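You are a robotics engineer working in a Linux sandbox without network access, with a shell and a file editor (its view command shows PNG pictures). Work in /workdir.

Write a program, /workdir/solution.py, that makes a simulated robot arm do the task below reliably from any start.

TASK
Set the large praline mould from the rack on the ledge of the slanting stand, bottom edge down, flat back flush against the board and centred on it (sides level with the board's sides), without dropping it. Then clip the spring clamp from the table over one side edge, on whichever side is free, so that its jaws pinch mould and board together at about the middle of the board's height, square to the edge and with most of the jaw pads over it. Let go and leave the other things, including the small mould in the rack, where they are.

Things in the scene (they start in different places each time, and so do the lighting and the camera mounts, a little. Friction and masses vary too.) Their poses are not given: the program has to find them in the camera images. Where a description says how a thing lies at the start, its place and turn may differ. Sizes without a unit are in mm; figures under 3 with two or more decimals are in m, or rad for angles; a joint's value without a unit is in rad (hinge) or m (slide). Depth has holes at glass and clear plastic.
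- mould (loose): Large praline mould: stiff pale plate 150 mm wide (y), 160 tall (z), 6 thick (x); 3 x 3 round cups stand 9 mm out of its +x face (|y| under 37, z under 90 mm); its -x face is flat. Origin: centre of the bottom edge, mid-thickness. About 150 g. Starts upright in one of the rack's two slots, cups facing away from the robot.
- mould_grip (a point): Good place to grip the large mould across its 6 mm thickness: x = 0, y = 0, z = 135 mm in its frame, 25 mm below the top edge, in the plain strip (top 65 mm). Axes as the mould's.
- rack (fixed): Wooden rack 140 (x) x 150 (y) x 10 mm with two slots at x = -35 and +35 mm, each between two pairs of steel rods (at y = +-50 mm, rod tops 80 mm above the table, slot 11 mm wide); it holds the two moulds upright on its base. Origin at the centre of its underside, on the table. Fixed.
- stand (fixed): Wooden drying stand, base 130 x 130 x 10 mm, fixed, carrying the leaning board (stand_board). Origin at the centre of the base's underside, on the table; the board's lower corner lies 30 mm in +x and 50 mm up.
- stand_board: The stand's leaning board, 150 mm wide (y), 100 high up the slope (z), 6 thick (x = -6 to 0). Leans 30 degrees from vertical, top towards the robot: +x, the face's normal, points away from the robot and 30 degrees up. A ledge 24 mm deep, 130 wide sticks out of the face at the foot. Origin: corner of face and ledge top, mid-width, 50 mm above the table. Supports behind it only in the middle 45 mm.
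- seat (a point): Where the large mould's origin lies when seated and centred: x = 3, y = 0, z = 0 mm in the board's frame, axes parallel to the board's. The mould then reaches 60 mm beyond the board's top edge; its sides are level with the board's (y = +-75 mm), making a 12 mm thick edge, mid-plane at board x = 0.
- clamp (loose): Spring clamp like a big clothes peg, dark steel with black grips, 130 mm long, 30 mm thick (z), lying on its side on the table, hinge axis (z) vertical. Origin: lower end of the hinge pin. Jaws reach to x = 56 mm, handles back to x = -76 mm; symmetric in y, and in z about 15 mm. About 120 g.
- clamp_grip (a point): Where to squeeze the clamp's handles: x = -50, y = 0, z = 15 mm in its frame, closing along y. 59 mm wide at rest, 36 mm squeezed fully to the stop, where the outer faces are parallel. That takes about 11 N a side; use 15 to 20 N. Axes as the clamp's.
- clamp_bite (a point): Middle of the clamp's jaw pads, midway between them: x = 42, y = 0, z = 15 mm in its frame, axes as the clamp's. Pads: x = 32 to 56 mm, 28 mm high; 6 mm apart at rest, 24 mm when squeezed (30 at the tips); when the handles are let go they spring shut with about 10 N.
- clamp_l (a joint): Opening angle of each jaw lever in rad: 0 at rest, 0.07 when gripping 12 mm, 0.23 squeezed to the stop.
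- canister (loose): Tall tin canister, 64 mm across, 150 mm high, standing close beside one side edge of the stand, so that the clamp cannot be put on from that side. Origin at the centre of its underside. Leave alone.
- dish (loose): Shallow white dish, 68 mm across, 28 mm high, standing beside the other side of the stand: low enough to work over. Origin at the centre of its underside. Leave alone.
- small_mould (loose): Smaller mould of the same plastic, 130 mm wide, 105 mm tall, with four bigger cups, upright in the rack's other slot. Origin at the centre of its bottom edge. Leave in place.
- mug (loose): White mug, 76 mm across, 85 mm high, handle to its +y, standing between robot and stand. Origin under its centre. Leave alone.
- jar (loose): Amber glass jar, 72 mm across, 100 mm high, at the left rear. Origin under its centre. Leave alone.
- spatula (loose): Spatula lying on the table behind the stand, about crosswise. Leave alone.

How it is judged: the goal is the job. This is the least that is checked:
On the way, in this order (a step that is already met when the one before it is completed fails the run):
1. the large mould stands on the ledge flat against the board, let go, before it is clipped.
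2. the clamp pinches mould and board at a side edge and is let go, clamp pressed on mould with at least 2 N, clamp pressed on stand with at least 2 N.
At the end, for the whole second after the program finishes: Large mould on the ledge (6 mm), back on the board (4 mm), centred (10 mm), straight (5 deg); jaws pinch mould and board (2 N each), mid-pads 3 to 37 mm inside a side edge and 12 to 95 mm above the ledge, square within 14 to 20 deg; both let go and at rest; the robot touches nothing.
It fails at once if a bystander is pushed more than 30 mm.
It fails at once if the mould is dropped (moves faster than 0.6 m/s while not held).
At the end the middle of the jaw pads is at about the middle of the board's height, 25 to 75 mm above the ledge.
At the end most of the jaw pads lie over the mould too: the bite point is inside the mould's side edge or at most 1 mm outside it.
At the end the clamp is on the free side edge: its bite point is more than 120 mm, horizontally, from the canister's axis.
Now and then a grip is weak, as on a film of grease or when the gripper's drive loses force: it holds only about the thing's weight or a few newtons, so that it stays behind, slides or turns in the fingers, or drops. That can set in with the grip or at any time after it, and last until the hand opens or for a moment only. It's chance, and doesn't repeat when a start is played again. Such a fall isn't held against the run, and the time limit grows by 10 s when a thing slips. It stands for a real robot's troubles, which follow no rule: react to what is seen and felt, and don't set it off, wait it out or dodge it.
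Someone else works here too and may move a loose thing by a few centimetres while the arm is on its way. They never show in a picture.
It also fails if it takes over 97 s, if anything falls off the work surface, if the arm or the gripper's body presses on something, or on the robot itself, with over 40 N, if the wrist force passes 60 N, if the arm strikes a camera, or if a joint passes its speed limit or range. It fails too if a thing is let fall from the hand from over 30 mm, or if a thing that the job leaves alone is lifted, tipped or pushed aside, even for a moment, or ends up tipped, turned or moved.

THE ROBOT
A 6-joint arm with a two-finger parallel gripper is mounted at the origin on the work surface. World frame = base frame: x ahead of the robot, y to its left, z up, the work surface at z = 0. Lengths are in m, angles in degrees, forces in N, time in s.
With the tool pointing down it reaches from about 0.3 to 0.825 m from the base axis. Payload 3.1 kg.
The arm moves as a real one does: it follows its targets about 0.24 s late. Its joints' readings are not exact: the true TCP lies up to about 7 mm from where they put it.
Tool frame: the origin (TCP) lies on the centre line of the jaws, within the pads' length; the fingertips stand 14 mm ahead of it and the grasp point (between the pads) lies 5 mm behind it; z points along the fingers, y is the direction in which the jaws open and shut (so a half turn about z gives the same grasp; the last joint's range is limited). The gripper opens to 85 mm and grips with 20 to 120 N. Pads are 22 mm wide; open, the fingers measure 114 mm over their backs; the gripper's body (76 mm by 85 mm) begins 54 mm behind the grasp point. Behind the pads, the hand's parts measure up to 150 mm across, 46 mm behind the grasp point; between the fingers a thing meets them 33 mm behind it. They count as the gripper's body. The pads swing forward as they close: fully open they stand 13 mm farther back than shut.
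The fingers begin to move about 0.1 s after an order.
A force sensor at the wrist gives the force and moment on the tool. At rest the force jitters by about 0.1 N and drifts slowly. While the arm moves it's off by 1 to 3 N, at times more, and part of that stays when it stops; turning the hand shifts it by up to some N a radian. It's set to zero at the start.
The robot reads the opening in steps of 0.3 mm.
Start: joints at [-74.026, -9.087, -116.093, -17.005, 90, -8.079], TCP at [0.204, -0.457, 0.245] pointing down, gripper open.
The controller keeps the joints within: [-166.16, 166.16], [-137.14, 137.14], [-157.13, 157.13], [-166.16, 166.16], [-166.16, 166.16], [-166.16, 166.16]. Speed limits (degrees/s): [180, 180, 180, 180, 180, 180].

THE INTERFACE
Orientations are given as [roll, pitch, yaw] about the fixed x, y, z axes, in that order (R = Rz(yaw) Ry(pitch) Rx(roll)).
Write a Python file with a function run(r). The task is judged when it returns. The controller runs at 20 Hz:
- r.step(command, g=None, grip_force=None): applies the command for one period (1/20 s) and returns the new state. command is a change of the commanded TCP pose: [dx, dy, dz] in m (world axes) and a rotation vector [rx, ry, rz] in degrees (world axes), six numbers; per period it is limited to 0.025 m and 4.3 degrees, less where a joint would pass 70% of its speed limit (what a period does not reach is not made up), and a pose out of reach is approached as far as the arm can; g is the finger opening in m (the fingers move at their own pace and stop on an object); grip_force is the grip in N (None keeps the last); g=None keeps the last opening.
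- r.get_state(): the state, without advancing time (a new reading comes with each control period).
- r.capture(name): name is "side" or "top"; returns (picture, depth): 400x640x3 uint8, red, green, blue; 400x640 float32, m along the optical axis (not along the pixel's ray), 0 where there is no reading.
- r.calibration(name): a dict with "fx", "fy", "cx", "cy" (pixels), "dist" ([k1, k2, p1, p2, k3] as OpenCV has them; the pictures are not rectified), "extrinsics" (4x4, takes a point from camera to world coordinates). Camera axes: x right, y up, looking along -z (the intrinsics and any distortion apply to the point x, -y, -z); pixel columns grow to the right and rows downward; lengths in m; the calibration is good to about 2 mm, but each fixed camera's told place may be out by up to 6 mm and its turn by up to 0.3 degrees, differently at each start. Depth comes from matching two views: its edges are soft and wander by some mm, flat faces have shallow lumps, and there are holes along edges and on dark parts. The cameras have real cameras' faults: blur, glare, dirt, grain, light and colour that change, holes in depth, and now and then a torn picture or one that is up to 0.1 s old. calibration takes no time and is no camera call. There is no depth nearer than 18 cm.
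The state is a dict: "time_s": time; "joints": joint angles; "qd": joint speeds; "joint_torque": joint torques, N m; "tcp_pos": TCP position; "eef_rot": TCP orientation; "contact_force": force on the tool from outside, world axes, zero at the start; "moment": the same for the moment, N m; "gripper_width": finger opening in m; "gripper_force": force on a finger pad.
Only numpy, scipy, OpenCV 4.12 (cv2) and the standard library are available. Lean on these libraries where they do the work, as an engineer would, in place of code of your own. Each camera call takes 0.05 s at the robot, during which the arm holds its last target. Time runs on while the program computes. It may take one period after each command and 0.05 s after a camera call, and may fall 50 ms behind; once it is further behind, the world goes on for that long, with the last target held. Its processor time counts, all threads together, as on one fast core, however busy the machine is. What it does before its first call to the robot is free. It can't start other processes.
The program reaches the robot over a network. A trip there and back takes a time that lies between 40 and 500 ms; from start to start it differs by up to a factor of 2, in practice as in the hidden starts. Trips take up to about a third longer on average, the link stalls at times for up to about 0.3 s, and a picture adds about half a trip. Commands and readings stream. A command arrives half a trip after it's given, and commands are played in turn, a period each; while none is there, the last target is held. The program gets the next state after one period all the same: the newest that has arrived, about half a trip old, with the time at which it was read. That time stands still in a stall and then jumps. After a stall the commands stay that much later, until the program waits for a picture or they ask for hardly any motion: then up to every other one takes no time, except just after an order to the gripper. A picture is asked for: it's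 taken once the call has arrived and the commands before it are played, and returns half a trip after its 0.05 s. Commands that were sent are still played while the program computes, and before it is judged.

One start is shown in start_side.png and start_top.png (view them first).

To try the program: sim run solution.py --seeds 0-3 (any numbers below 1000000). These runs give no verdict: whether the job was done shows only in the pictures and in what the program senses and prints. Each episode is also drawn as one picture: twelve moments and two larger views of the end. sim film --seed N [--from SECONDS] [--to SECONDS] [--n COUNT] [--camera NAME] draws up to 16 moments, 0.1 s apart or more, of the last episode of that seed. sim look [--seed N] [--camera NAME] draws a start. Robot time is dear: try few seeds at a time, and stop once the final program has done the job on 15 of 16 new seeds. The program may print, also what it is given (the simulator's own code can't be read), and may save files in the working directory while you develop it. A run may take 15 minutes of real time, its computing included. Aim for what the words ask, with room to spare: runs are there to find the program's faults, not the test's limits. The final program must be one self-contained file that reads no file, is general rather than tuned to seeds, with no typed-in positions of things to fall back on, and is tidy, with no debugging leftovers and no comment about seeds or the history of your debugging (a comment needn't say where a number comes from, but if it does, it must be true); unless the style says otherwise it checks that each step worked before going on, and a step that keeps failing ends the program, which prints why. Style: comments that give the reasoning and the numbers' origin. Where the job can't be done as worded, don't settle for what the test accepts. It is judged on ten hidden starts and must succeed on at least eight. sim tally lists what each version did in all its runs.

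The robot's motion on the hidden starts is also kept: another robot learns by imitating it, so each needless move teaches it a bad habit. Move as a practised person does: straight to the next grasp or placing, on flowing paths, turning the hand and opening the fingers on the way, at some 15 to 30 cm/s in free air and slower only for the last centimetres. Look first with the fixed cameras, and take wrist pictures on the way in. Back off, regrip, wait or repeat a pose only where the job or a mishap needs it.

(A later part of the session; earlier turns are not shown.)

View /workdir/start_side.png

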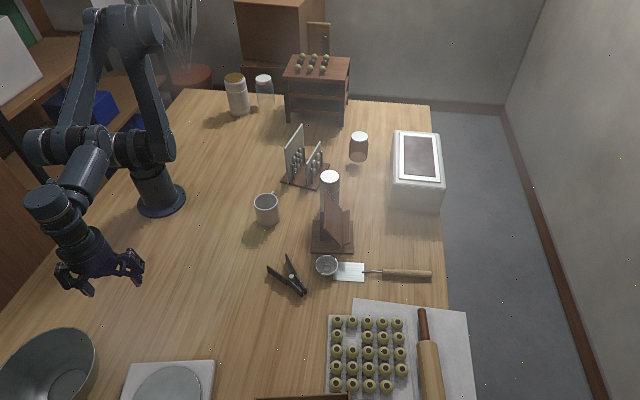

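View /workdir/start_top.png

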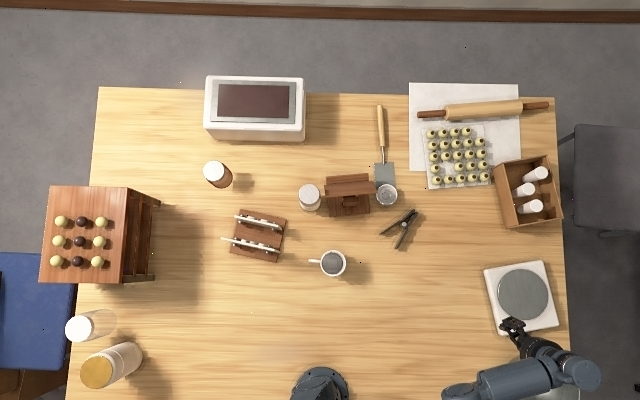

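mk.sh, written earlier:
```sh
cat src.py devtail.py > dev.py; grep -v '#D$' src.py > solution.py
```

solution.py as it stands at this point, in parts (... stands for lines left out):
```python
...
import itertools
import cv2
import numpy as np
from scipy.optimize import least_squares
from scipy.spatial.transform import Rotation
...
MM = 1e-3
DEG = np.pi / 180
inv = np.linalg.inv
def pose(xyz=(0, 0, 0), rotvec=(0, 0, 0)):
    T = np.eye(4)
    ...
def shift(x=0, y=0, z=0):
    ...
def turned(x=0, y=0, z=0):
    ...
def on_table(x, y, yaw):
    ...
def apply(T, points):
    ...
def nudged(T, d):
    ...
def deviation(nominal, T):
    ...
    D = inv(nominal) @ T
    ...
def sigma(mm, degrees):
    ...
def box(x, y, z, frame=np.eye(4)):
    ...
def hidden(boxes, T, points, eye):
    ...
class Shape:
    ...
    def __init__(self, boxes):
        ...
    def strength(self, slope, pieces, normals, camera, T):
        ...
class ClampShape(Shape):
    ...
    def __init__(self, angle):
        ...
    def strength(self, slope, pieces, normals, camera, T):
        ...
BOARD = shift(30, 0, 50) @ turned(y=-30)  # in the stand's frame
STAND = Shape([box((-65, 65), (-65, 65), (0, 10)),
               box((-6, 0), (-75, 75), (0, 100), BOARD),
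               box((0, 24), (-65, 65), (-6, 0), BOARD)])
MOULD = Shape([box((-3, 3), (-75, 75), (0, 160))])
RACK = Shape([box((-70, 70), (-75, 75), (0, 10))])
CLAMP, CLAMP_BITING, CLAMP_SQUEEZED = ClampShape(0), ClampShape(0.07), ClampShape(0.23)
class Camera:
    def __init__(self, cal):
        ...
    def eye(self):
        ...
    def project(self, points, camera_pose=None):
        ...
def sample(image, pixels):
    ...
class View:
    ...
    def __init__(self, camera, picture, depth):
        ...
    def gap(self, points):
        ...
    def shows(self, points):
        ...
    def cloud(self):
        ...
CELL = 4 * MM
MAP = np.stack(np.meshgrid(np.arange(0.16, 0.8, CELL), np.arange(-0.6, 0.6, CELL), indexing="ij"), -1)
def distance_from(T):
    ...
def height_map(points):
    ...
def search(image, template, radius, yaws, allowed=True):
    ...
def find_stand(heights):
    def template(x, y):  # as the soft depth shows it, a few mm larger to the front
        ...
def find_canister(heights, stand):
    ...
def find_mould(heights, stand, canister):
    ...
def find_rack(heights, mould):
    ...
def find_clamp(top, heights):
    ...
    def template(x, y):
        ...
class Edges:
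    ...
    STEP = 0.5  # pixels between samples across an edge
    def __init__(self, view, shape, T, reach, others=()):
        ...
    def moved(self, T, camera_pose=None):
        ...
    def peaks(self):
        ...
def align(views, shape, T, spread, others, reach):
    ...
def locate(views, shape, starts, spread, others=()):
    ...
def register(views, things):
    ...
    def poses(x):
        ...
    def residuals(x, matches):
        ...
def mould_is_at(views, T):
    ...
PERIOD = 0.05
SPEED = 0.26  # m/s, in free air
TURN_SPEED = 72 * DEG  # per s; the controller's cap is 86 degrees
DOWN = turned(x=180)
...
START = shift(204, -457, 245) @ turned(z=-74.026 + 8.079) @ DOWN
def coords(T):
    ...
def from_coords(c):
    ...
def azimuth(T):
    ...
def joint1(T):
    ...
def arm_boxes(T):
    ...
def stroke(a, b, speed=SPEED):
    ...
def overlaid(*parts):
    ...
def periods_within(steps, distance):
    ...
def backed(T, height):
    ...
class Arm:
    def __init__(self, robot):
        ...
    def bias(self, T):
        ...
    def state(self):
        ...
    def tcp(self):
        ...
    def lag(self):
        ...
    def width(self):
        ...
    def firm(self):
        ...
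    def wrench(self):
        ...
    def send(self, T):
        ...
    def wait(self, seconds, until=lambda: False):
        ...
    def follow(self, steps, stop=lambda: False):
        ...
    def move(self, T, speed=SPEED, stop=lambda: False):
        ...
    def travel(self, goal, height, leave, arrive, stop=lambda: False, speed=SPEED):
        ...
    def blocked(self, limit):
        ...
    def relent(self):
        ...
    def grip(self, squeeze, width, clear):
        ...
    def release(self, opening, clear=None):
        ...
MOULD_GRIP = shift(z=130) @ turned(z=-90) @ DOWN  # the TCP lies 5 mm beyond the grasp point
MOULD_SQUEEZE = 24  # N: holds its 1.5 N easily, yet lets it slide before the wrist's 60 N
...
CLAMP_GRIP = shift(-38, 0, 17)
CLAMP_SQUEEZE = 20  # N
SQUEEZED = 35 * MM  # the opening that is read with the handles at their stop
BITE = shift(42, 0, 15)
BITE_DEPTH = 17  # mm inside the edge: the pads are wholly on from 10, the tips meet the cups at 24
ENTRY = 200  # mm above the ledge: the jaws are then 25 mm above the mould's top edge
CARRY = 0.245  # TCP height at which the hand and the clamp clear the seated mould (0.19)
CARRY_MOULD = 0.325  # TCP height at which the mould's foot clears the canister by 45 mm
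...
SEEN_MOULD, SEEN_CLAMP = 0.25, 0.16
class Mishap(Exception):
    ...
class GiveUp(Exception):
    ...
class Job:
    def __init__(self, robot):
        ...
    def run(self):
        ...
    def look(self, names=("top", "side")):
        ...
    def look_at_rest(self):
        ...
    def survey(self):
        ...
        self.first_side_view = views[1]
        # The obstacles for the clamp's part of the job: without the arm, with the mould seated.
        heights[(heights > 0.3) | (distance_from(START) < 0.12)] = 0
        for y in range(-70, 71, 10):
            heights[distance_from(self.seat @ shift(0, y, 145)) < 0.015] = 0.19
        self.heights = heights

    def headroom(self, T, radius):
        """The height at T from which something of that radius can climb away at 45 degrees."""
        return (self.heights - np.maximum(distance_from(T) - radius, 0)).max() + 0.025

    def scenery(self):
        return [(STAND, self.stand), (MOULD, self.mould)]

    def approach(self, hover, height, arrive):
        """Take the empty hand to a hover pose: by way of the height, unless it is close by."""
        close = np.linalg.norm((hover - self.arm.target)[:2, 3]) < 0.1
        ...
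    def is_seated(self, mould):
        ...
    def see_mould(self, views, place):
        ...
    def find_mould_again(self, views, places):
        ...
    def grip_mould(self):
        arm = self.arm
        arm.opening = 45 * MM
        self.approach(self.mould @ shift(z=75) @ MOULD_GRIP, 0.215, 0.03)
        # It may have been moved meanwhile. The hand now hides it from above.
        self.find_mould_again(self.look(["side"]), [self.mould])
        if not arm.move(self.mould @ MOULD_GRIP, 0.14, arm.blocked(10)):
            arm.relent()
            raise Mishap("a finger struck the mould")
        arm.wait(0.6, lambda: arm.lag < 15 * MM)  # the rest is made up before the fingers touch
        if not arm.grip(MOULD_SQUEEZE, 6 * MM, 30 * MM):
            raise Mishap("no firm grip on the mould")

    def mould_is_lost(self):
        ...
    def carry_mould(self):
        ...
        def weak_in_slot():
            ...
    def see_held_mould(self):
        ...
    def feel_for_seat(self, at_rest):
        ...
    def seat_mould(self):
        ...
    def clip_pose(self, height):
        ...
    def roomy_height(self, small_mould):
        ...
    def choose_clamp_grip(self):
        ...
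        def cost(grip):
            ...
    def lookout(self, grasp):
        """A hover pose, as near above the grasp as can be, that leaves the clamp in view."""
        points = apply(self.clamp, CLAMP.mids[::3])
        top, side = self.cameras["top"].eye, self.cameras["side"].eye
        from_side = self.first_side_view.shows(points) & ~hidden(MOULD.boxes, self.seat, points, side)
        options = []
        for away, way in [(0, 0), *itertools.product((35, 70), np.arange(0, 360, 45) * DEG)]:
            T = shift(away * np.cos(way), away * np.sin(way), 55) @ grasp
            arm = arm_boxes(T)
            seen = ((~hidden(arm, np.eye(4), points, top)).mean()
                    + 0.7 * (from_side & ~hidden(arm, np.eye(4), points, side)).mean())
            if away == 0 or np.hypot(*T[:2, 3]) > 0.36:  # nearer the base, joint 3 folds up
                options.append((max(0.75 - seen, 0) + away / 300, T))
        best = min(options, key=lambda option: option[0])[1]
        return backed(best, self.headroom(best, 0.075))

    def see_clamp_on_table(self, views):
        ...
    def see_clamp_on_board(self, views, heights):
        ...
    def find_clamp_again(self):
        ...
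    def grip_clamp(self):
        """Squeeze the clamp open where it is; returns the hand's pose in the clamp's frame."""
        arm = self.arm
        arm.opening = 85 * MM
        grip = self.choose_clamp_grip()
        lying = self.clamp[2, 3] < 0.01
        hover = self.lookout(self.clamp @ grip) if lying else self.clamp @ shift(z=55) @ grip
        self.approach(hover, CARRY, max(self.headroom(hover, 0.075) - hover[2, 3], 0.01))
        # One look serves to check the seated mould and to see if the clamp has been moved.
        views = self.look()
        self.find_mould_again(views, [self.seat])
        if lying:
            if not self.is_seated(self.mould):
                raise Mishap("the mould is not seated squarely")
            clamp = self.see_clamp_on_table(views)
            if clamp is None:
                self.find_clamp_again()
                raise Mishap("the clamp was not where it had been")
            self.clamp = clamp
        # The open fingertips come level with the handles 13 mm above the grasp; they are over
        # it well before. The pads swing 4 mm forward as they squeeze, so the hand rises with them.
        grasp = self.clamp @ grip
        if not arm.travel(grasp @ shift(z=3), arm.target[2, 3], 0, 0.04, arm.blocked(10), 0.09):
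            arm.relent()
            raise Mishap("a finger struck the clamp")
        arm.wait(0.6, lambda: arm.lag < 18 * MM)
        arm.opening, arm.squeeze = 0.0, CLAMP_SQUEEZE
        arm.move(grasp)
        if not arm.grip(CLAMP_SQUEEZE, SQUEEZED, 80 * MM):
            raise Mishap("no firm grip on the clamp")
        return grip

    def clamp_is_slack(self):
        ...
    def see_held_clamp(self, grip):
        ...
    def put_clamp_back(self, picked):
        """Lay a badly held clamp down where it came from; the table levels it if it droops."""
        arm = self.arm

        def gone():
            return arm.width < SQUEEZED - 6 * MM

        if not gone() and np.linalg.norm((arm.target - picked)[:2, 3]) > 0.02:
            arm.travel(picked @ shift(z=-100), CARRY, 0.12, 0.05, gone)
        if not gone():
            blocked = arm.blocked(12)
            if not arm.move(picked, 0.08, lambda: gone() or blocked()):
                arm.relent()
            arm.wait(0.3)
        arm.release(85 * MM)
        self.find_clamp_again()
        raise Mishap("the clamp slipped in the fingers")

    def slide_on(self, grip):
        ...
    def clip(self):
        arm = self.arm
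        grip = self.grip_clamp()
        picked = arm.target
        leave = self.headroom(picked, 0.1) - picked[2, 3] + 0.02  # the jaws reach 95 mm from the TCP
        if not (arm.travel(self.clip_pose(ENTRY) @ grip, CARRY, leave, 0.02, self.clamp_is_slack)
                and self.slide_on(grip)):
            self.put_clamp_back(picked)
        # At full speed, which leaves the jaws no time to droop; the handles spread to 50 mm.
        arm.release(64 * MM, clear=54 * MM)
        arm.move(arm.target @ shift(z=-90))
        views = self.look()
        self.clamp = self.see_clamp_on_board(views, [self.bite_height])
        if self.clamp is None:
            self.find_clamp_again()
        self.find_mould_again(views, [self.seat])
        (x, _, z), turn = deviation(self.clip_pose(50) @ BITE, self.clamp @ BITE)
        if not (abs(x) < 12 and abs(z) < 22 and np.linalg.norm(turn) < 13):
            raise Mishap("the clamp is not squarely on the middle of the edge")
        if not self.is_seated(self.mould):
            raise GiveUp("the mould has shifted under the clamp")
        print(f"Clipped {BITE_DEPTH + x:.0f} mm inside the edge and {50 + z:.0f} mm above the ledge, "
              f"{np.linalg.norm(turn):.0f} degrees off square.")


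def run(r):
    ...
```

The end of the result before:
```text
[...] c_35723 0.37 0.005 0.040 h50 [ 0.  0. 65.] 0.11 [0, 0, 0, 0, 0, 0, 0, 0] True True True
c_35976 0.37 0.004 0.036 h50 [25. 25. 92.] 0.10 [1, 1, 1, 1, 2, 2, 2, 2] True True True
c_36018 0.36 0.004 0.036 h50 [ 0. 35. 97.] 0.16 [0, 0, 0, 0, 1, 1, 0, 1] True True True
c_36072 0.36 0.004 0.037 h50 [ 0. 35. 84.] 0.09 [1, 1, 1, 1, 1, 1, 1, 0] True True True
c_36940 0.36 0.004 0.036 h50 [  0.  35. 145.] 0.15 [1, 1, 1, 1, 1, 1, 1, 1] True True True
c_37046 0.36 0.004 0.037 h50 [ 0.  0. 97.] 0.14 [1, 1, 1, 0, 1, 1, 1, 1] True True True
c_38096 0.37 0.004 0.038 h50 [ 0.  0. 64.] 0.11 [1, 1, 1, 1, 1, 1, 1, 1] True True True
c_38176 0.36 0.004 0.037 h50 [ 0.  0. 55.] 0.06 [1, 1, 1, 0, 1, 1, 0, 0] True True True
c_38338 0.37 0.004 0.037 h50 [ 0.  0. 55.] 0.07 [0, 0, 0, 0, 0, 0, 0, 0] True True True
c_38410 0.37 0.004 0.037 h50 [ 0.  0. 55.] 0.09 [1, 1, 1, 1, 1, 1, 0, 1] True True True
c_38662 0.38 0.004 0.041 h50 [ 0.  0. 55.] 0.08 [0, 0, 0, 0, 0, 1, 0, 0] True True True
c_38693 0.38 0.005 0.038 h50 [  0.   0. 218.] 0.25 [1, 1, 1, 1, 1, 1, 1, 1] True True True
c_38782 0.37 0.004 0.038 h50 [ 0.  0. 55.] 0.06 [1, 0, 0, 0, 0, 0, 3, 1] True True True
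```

```bash
cd /workdir; python3 - <<'E'
s=open('src.py').read()
a=s.index('    def headroom'); b=s.index('    def scenery')
s=s[:a]+'''    def headroom(self, T, other, radius):
        """The rise from T after which a load of that radius can climb at 45 degrees towards `other`."""
        way = (other - T)[:2, 3] + 1e-9
        way /= np.linalg.norm(way)
        along, across = np.moveaxis((MAP - T[:2, 3]) @ np.array([way, (-way[1], way[0])]).T, -1, 0)
        ahead = (along > 0) & (abs(across) < radius + 0.015)
        tallest = (self.heights - np.maximum(distance_from(T) - radius, 0))[ahead].max()
        return max(tallest + 0.03 - T[2, 3], 0.01)

'''+s[b:]
s=s.replace('''            if away == 0 or np.hypot(*T[:2, 3]) > 0.36:  # nearer the base, joint 3 folds up
''','''            # Nearer the base than 0.36 m, joint 3 comes close to its limit.
            if away == 0 or (np.hypot(*T[:2, 3]) > 0.36 and self.heights[distance_from(T) < 0.09].max() < 0.05):
''')
s=s.replace('''        best = min(options, key=lambda option: option[0])[1]
        return backed(best, self.headroom(best, 0.075))
''','''        return min(options, key=lambda option: option[0])[1]
''')
s=s.replace("max(self.headroom(hover, 0.075) - hover[2, 3], 0.01))","self.headroom(hover, arm.target, 0.075))")
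s=s.replace('''        leave = self.headroom(picked, 0.1) - picked[2, 3] + 0.02  # the jaws reach 95 mm from the TCP
        if not (arm.travel(self.clip_pose(ENTRY) @ grip, CARRY, leave, 0.02, self.clamp_is_slack)
                and self.slide_on(grip)):
''','''        entry = self.clip_pose(ENTRY) @ grip
        leave = self.headroom(picked, entry, 0.1) + 0.01  # the jaws reach 95 mm out and 17 mm down
        if not (arm.travel(entry, CARRY, leave, 0.02, self.clamp_is_slack) and self.slide_on(grip)):
''')
s=s.replace('''80 * MM):
            raise Mishap("no firm''','''80 * MM):
            self.find_clamp_again()
            raise Mishap("no firm''')
open('src.py','w').write(s)
s=open('t8.py').read()
a=s.index('    errs=[]')
s=s[:a]+'''    out=[]
    for v in (vs[:1],vs[1:],vs):
        for P in (K,on_table(.3,-.1,1),on_table(.45,np.sign(K[1,3])*.12,2)):
            st=[P]+[P@shift(28*np.cos(w),28*np.sin(w)) for w in np.arange(8)*.785]
            T,q=locate(v,CLAMP,st,sigma((8,8,0),(0,0,6)),j.scenery()); out.append('%.2f'%q)
        out.append('|')
    print(f[5:12],((L-K@g)[:3,3]*1e3).round(),'%.2f %.2f'%(j.headroom(L,j.seat,.075),j.headroom(K@g,j.clip_pose(200)@g,.1)),*out)
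'''
open('t9.py','w').write(s)
E
sh mk.sh; OMP_NUM_THREADS=1 python3 t9.py; sim run dev.py --seeds 5-8
```

```text
c0_868. [25. 25. 55.] 0.01 0.11 0.28 0.03 0.04 | 0.33 0.04 0.05 | 0.32 0.03 0.05 |
c1_869. [ 0. 35. 55.] 0.05 0.16 0.27 0.03 0.03 | 0.32 0.03 0.09 | 0.30 0.05 0.06 |
c2_865. [ 0. 70. 55.] 0.02 0.17 0.24 0.05 0.07 | 0.29 0.08 0.06 | 0.27 0.03 0.07 |
c3_866. [ 0.  0. 55.] 0.01 0.04 0.12 0.02 0.03 | 0.31 0.05 0.07 | 0.23 0.03 0.04 |
c_34661 [ 0.  0. 55.] 0.11 0.19 0.28 0.02 0.07 | 0.23 0.03 0.13 | 0.25 0.02 0.10 |
c_35087 [ 0.  0. 55.] 0.06 0.08 0.27 0.02 0.04 | 0.20 0.04 0.07 | 0.23 0.03 0.04 |
c_35677 [ 0.  0. 55.] 0.04 0.12 0.23 0.03 0.06 | 0.31 0.06 0.07 | 0.29 0.04 0.05 |
c_35723 [ 0.  0. 55.] 0.01 0.05 0.36 0.02 0.08 | 0.35 0.03 0.05 | 0.37 0.03 0.06 |
c_35976 [25. 25. 55.] 0.01 0.08 0.25 0.02 0.06 | 0.32 0.03 0.06 | 0.29 0.02 0.05 |
c_36018 [ 0. 35. 55.] 0.05 0.15 0.25 0.03 0.07 | 0.33 0.04 0.09 | 0.31 0.03 0.09 |
c_36072 [ 0. 35. 55.] 0.01 0.08 0.28 0.06 0.05 | 0.35 0.05 0.08 | 0.33 0.05 0.06 |
c_36940 [ 0. 35. 55.] 0.01 0.04 0.32 0.08 0.02 | 0.31 0.04 0.04 | 0.33 0.07 0.03 |
c_37046 [ 0.  0. 55.] 0.05 0.13 0.29 0.03 0.03 | 0.27 0.04 0.05 | 0.29 0.03 0.04 |
c_38096 [ 0.  0. 55.] 0.01 0.09 0.27 0.03 0.03 | 0.31 0.02 0.04 | 0.30 0.02 0.03 |
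c_38176 [ 0.  0. 55.] 0.01 0.04 0.33 0.02 0.04 | 0.32 0.02 0.05 | 0.34 0.02 0.05 |
c_38338 [ 0.  0. 55.] 0.01 0.06 0.30 0.07 0.05 | 0.35 0.04 0.06 | 0.34 0.04 0.06 |
c_38410 [ 0.  0. 55.] 0.01 0.07 0.21 0.05 0.08 | 0.32 0.05 0.09 | 0.28 0.04 0.08 |
c_38662 [ 0.  0. 55.] 0.01 0.04 0.33 0.02 0.04 | 0.23 0.02 0.04 | 0.29 0.02 0.04 |
c_38693 [ 0.  0. 55.] 0.01 0.05 0.26 0.02 0.04 | 0.27 0.02 0.08 | 0.28 0.02 0.06 |
c_38782 [ 0.  0. 55.] 0.01 0.05 0.24 0.02 0.03 | 0.30 0.03 0.06 | 0.29 0.02 0.04 |
seed 5: ran (23.36 s, 0.68 s of it while the program computed)
  peaks (forces smoothed over 0.04 s; joint_speed as a share of its limit): {'wrist_N': 33.56, 'joint_speed': 0.41}
  printed:
    id 35976
      0.8 scene [ 605.2 -100.   -12.6] [ 472.1 -248.7  -17. ] [582.8 207.7   4.9] -1.0 [0.93 0.89 0.77 0.73] 50.0
      2.9 mould [-0.2 -0.5 -0.1  0.  -0.1  0.5] 0.47 True
      7.6 held [-1.   1.5  0.8 -0.  -0.7 -0.6] 0.60
      9.2 board [ 0.568  0.2    1.129 -0.101 -0.318  0.033]
      9.4 ledge [ 4.033 -0.656  6.573 -0.533 -2.104 -0.016]
      9.5 release [-1.2  0.3  0.4 -0.   1.5  0. ]
      9.8 lookout [0.12 0.12 0.12 0.12 0.12 0.19 0.35 0.49 0.23 0.23]
     12.9 mould [ 2.2  0.3  0.4 -0.  -1.1  0. ] 0.55 True
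     13.0 clamp [ 0.7  0.3  0.   0.   0.  -0.8] 0.27
     18.5 heldclamp [ 2.9  3.5 -0.2  0.3  1.1 -0.1] 0.30 [-41.   -3.6  15.7]
     20.6 heldclamp [-0.7 -0.5 -0.3  0.2 -0.5  0. ] 0.33 [-40.3  -3.1  16.7]
     21.9 onboard [-3.5  0.4 -1.5 -0.   0.4  0. ] 0.32 154 11
     22.0 mould [ 2.2  0.1  0.2  0.1 -1.4 -0. ] 0.51 True
    Clipped 14 mm inside the edge and 49 mm above the ledge, 0 degrees off square.
seed 6: ran (23.46 s, 0.68 s of it while the program computed)
  peaks (forces smoothed over 0.04 s; joint_speed as a share of its limit): {'wrist_N': 17.81, 'joint_speed': 0.31}
  printed:
    id 38693
      0.6 scene [586.   58.8 -11.5] [ 416.4 -214.9   -6.7] [ 462.1  406.8 -149.7] -1.0 [0.95 0.82 0.79 0.82] 50.0
      2.8 mould [ 0.1 -0.4 -0.1 -0.1 -0.  -0. ] 0.51 True
      7.8 held [-1.3 -2.1  0.4 -0.6 -0.7 -0.3] 0.52
      9.4 board [ 1.118 -0.102 -0.049 -0.072 -0.242  0.047]
      9.5 ledge [-1.112  0.809  5.537 -0.235 -0.485  0.018]
      9.5 release [-1.1  1.1  1.3 -0.1  1.5  0.1]
      9.8 lookout [0.   0.23 0.29 0.24 0.44 0.55 0.37]
     13.1 mould [-0.2  2.7  0.5 -0.2 -0.  -0.1] 0.55 True
     13.2 clamp [0.2 0.3 0.  0.  0.  1. ] 0.26
     18.7 heldclamp [ 6.6  2.6 -0.2  0.2  0.8  0.2] 0.35 [-44.6  -2.3  16. ]
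     20.8 heldclamp [ 0.5 -0.4  0.1  0.4 -1.7 -0.3] 0.33 [-45.   -2.3  18.4]
     22.0 onboard [-3.3  0.7  0.2 -0.  -0.8  0. ] 0.32 142 26
     22.1 mould [-0.   2.9  0.6  0.  -0.  -0.2] 0.53 True
    Clipped 14 mm inside the edge and 50 mm above the ledge, 1 degrees off square.
seed 7: ran (24.65 s, 0.65 s of it while the program computed)
  peaks (forces smoothed over 0.04 s; joint_speed as a share of its limit): {'wrist_N': 26.59, 'joint_speed': 0.44}
  printed:
    id 34661
      0.7 scene [602.5 137.4  -6.8] [ 471.  -227.    12.7] [465.3 214.8 -73.4] 1.0 [0.94 0.84 0.85 0.82] 50.0
      2.8 mould [ 0.4 -1.5 -0.   0.  -0.2  0. ] 0.49 True
      8.6 held [-1.2 -6.8  2.5  0.3 -0.   0.2] 0.49
     10.1 board [ 0.536  0.235  0.788 -0.084 -0.33   0.055]
     10.2 ledge [ 0.115  1.14   6.694 -0.191 -1.124  0.225]
     10.2 release [ 0.3  0.7  2.  -0.1  1.4  0.1]
     10.6 lookout [0.   0.12 0.12 0.12 0.12 0.12 0.12 0.23 0.23 0.23 0.23 0.57]
     13.1 mould [ 0.2  4.6  0.3 -0.  -0.1  0.2] 0.52 True
     13.2 clamp [ 4.  -0.9  0.   0.   0.   0.4] 0.24
     19.7 heldclamp [ 2.9 -2.2  0.5 -0.1 -2.9  0.7] 0.26 [-40.7   3.2  20.7]
     21.8 heldclamp [ 0.2  1.5  1.9 -0.2 -1.3  0.7] 0.33 [-40.7   2.6  20.8]
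     23.3 onboard [-4.3 -0.2  1.6 -0.   2.4  0. ] 0.30 121 16
     23.3 mould [ 0.   4.6  0.4  0.   0.2 -0.1] 0.50 True
    Clipped 13 mm inside the edge and 52 mm above the ledge, 2 degrees off square.
seed 8: ran (24.39 s, 0.71 s of it while the program computed)
  peaks (forces smoothed over 0.04 s; joint_speed as a share of its limit): {'wrist_N': 36.09, 'joint_speed': 0.3}; upsets: ['clamp was moved 16 mm at 14.1 s']
  printed:
    id 38176
      0.7 scene [651.5  16.    6.9] [456.5 256.8 -10.6] [ 465.6 -275.8   49.9] -1.0 [0.92 0.88 0.78 0.78] 50.0
      4.6 mould [ 1.   1.5 -0.   0.1 -0.3 -0.5] 0.45 True
      9.7 held [-0.6 -3.2 -0.  -0.6  0.2 -0.2] 0.46
     11.3 board [ 1.061  0.318  1.179 -0.05  -0.317  0.009]
     11.5 ledge [-0.096 -0.983  6.088 -0.105 -0.778  0.057]
     11.6 release [-1.7  0.1  1.1 -0.1  1.6  0. ]
     12.0 lookout [0.   0.19 0.37 0.23 0.12 0.12 0.12 0.12 0.12 0.43 0.44 0.28 0.23 0.23 0.23 0.23 0.23]
     14.9 mould [-0.9  1.  -0.8  0.   0.2  0.4] 0.51 True
     15.0 clamp [15.3  1.5  0.   0.   0.  -0. ] 0.32
     19.4 heldclamp [ 2.4  2.9 -1.7  0.3  0.9  0.7] 0.33 [-40.4  -1.9  17.4]
     21.8 heldclamp [-2.3  1.  -9.2  0.3  4.9  0.8] 0.26 [-38.8  -1.7  19.9]
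     23.0 onboard [-2.5  0.2  2.4  0.  -1.   0. ] 0.27 153 13
     23.1 mould [-1.1  0.7 -0.2 -0.1  0.4  0.4] 0.50 True
    Clipped 14 mm inside the edge and 52 mm above the ledge, 1 degrees off square.
seed 5 drawn, picture: /workdir/pics/film_30_5.png
seed 6 drawn, picture: /workdir/pics/film_30_6.png
seed 7 drawn, picture: /workdir/pics/film_30_7.png
seed 8 drawn, picture: /workdir/pics/film_30_8.png
4 run
```

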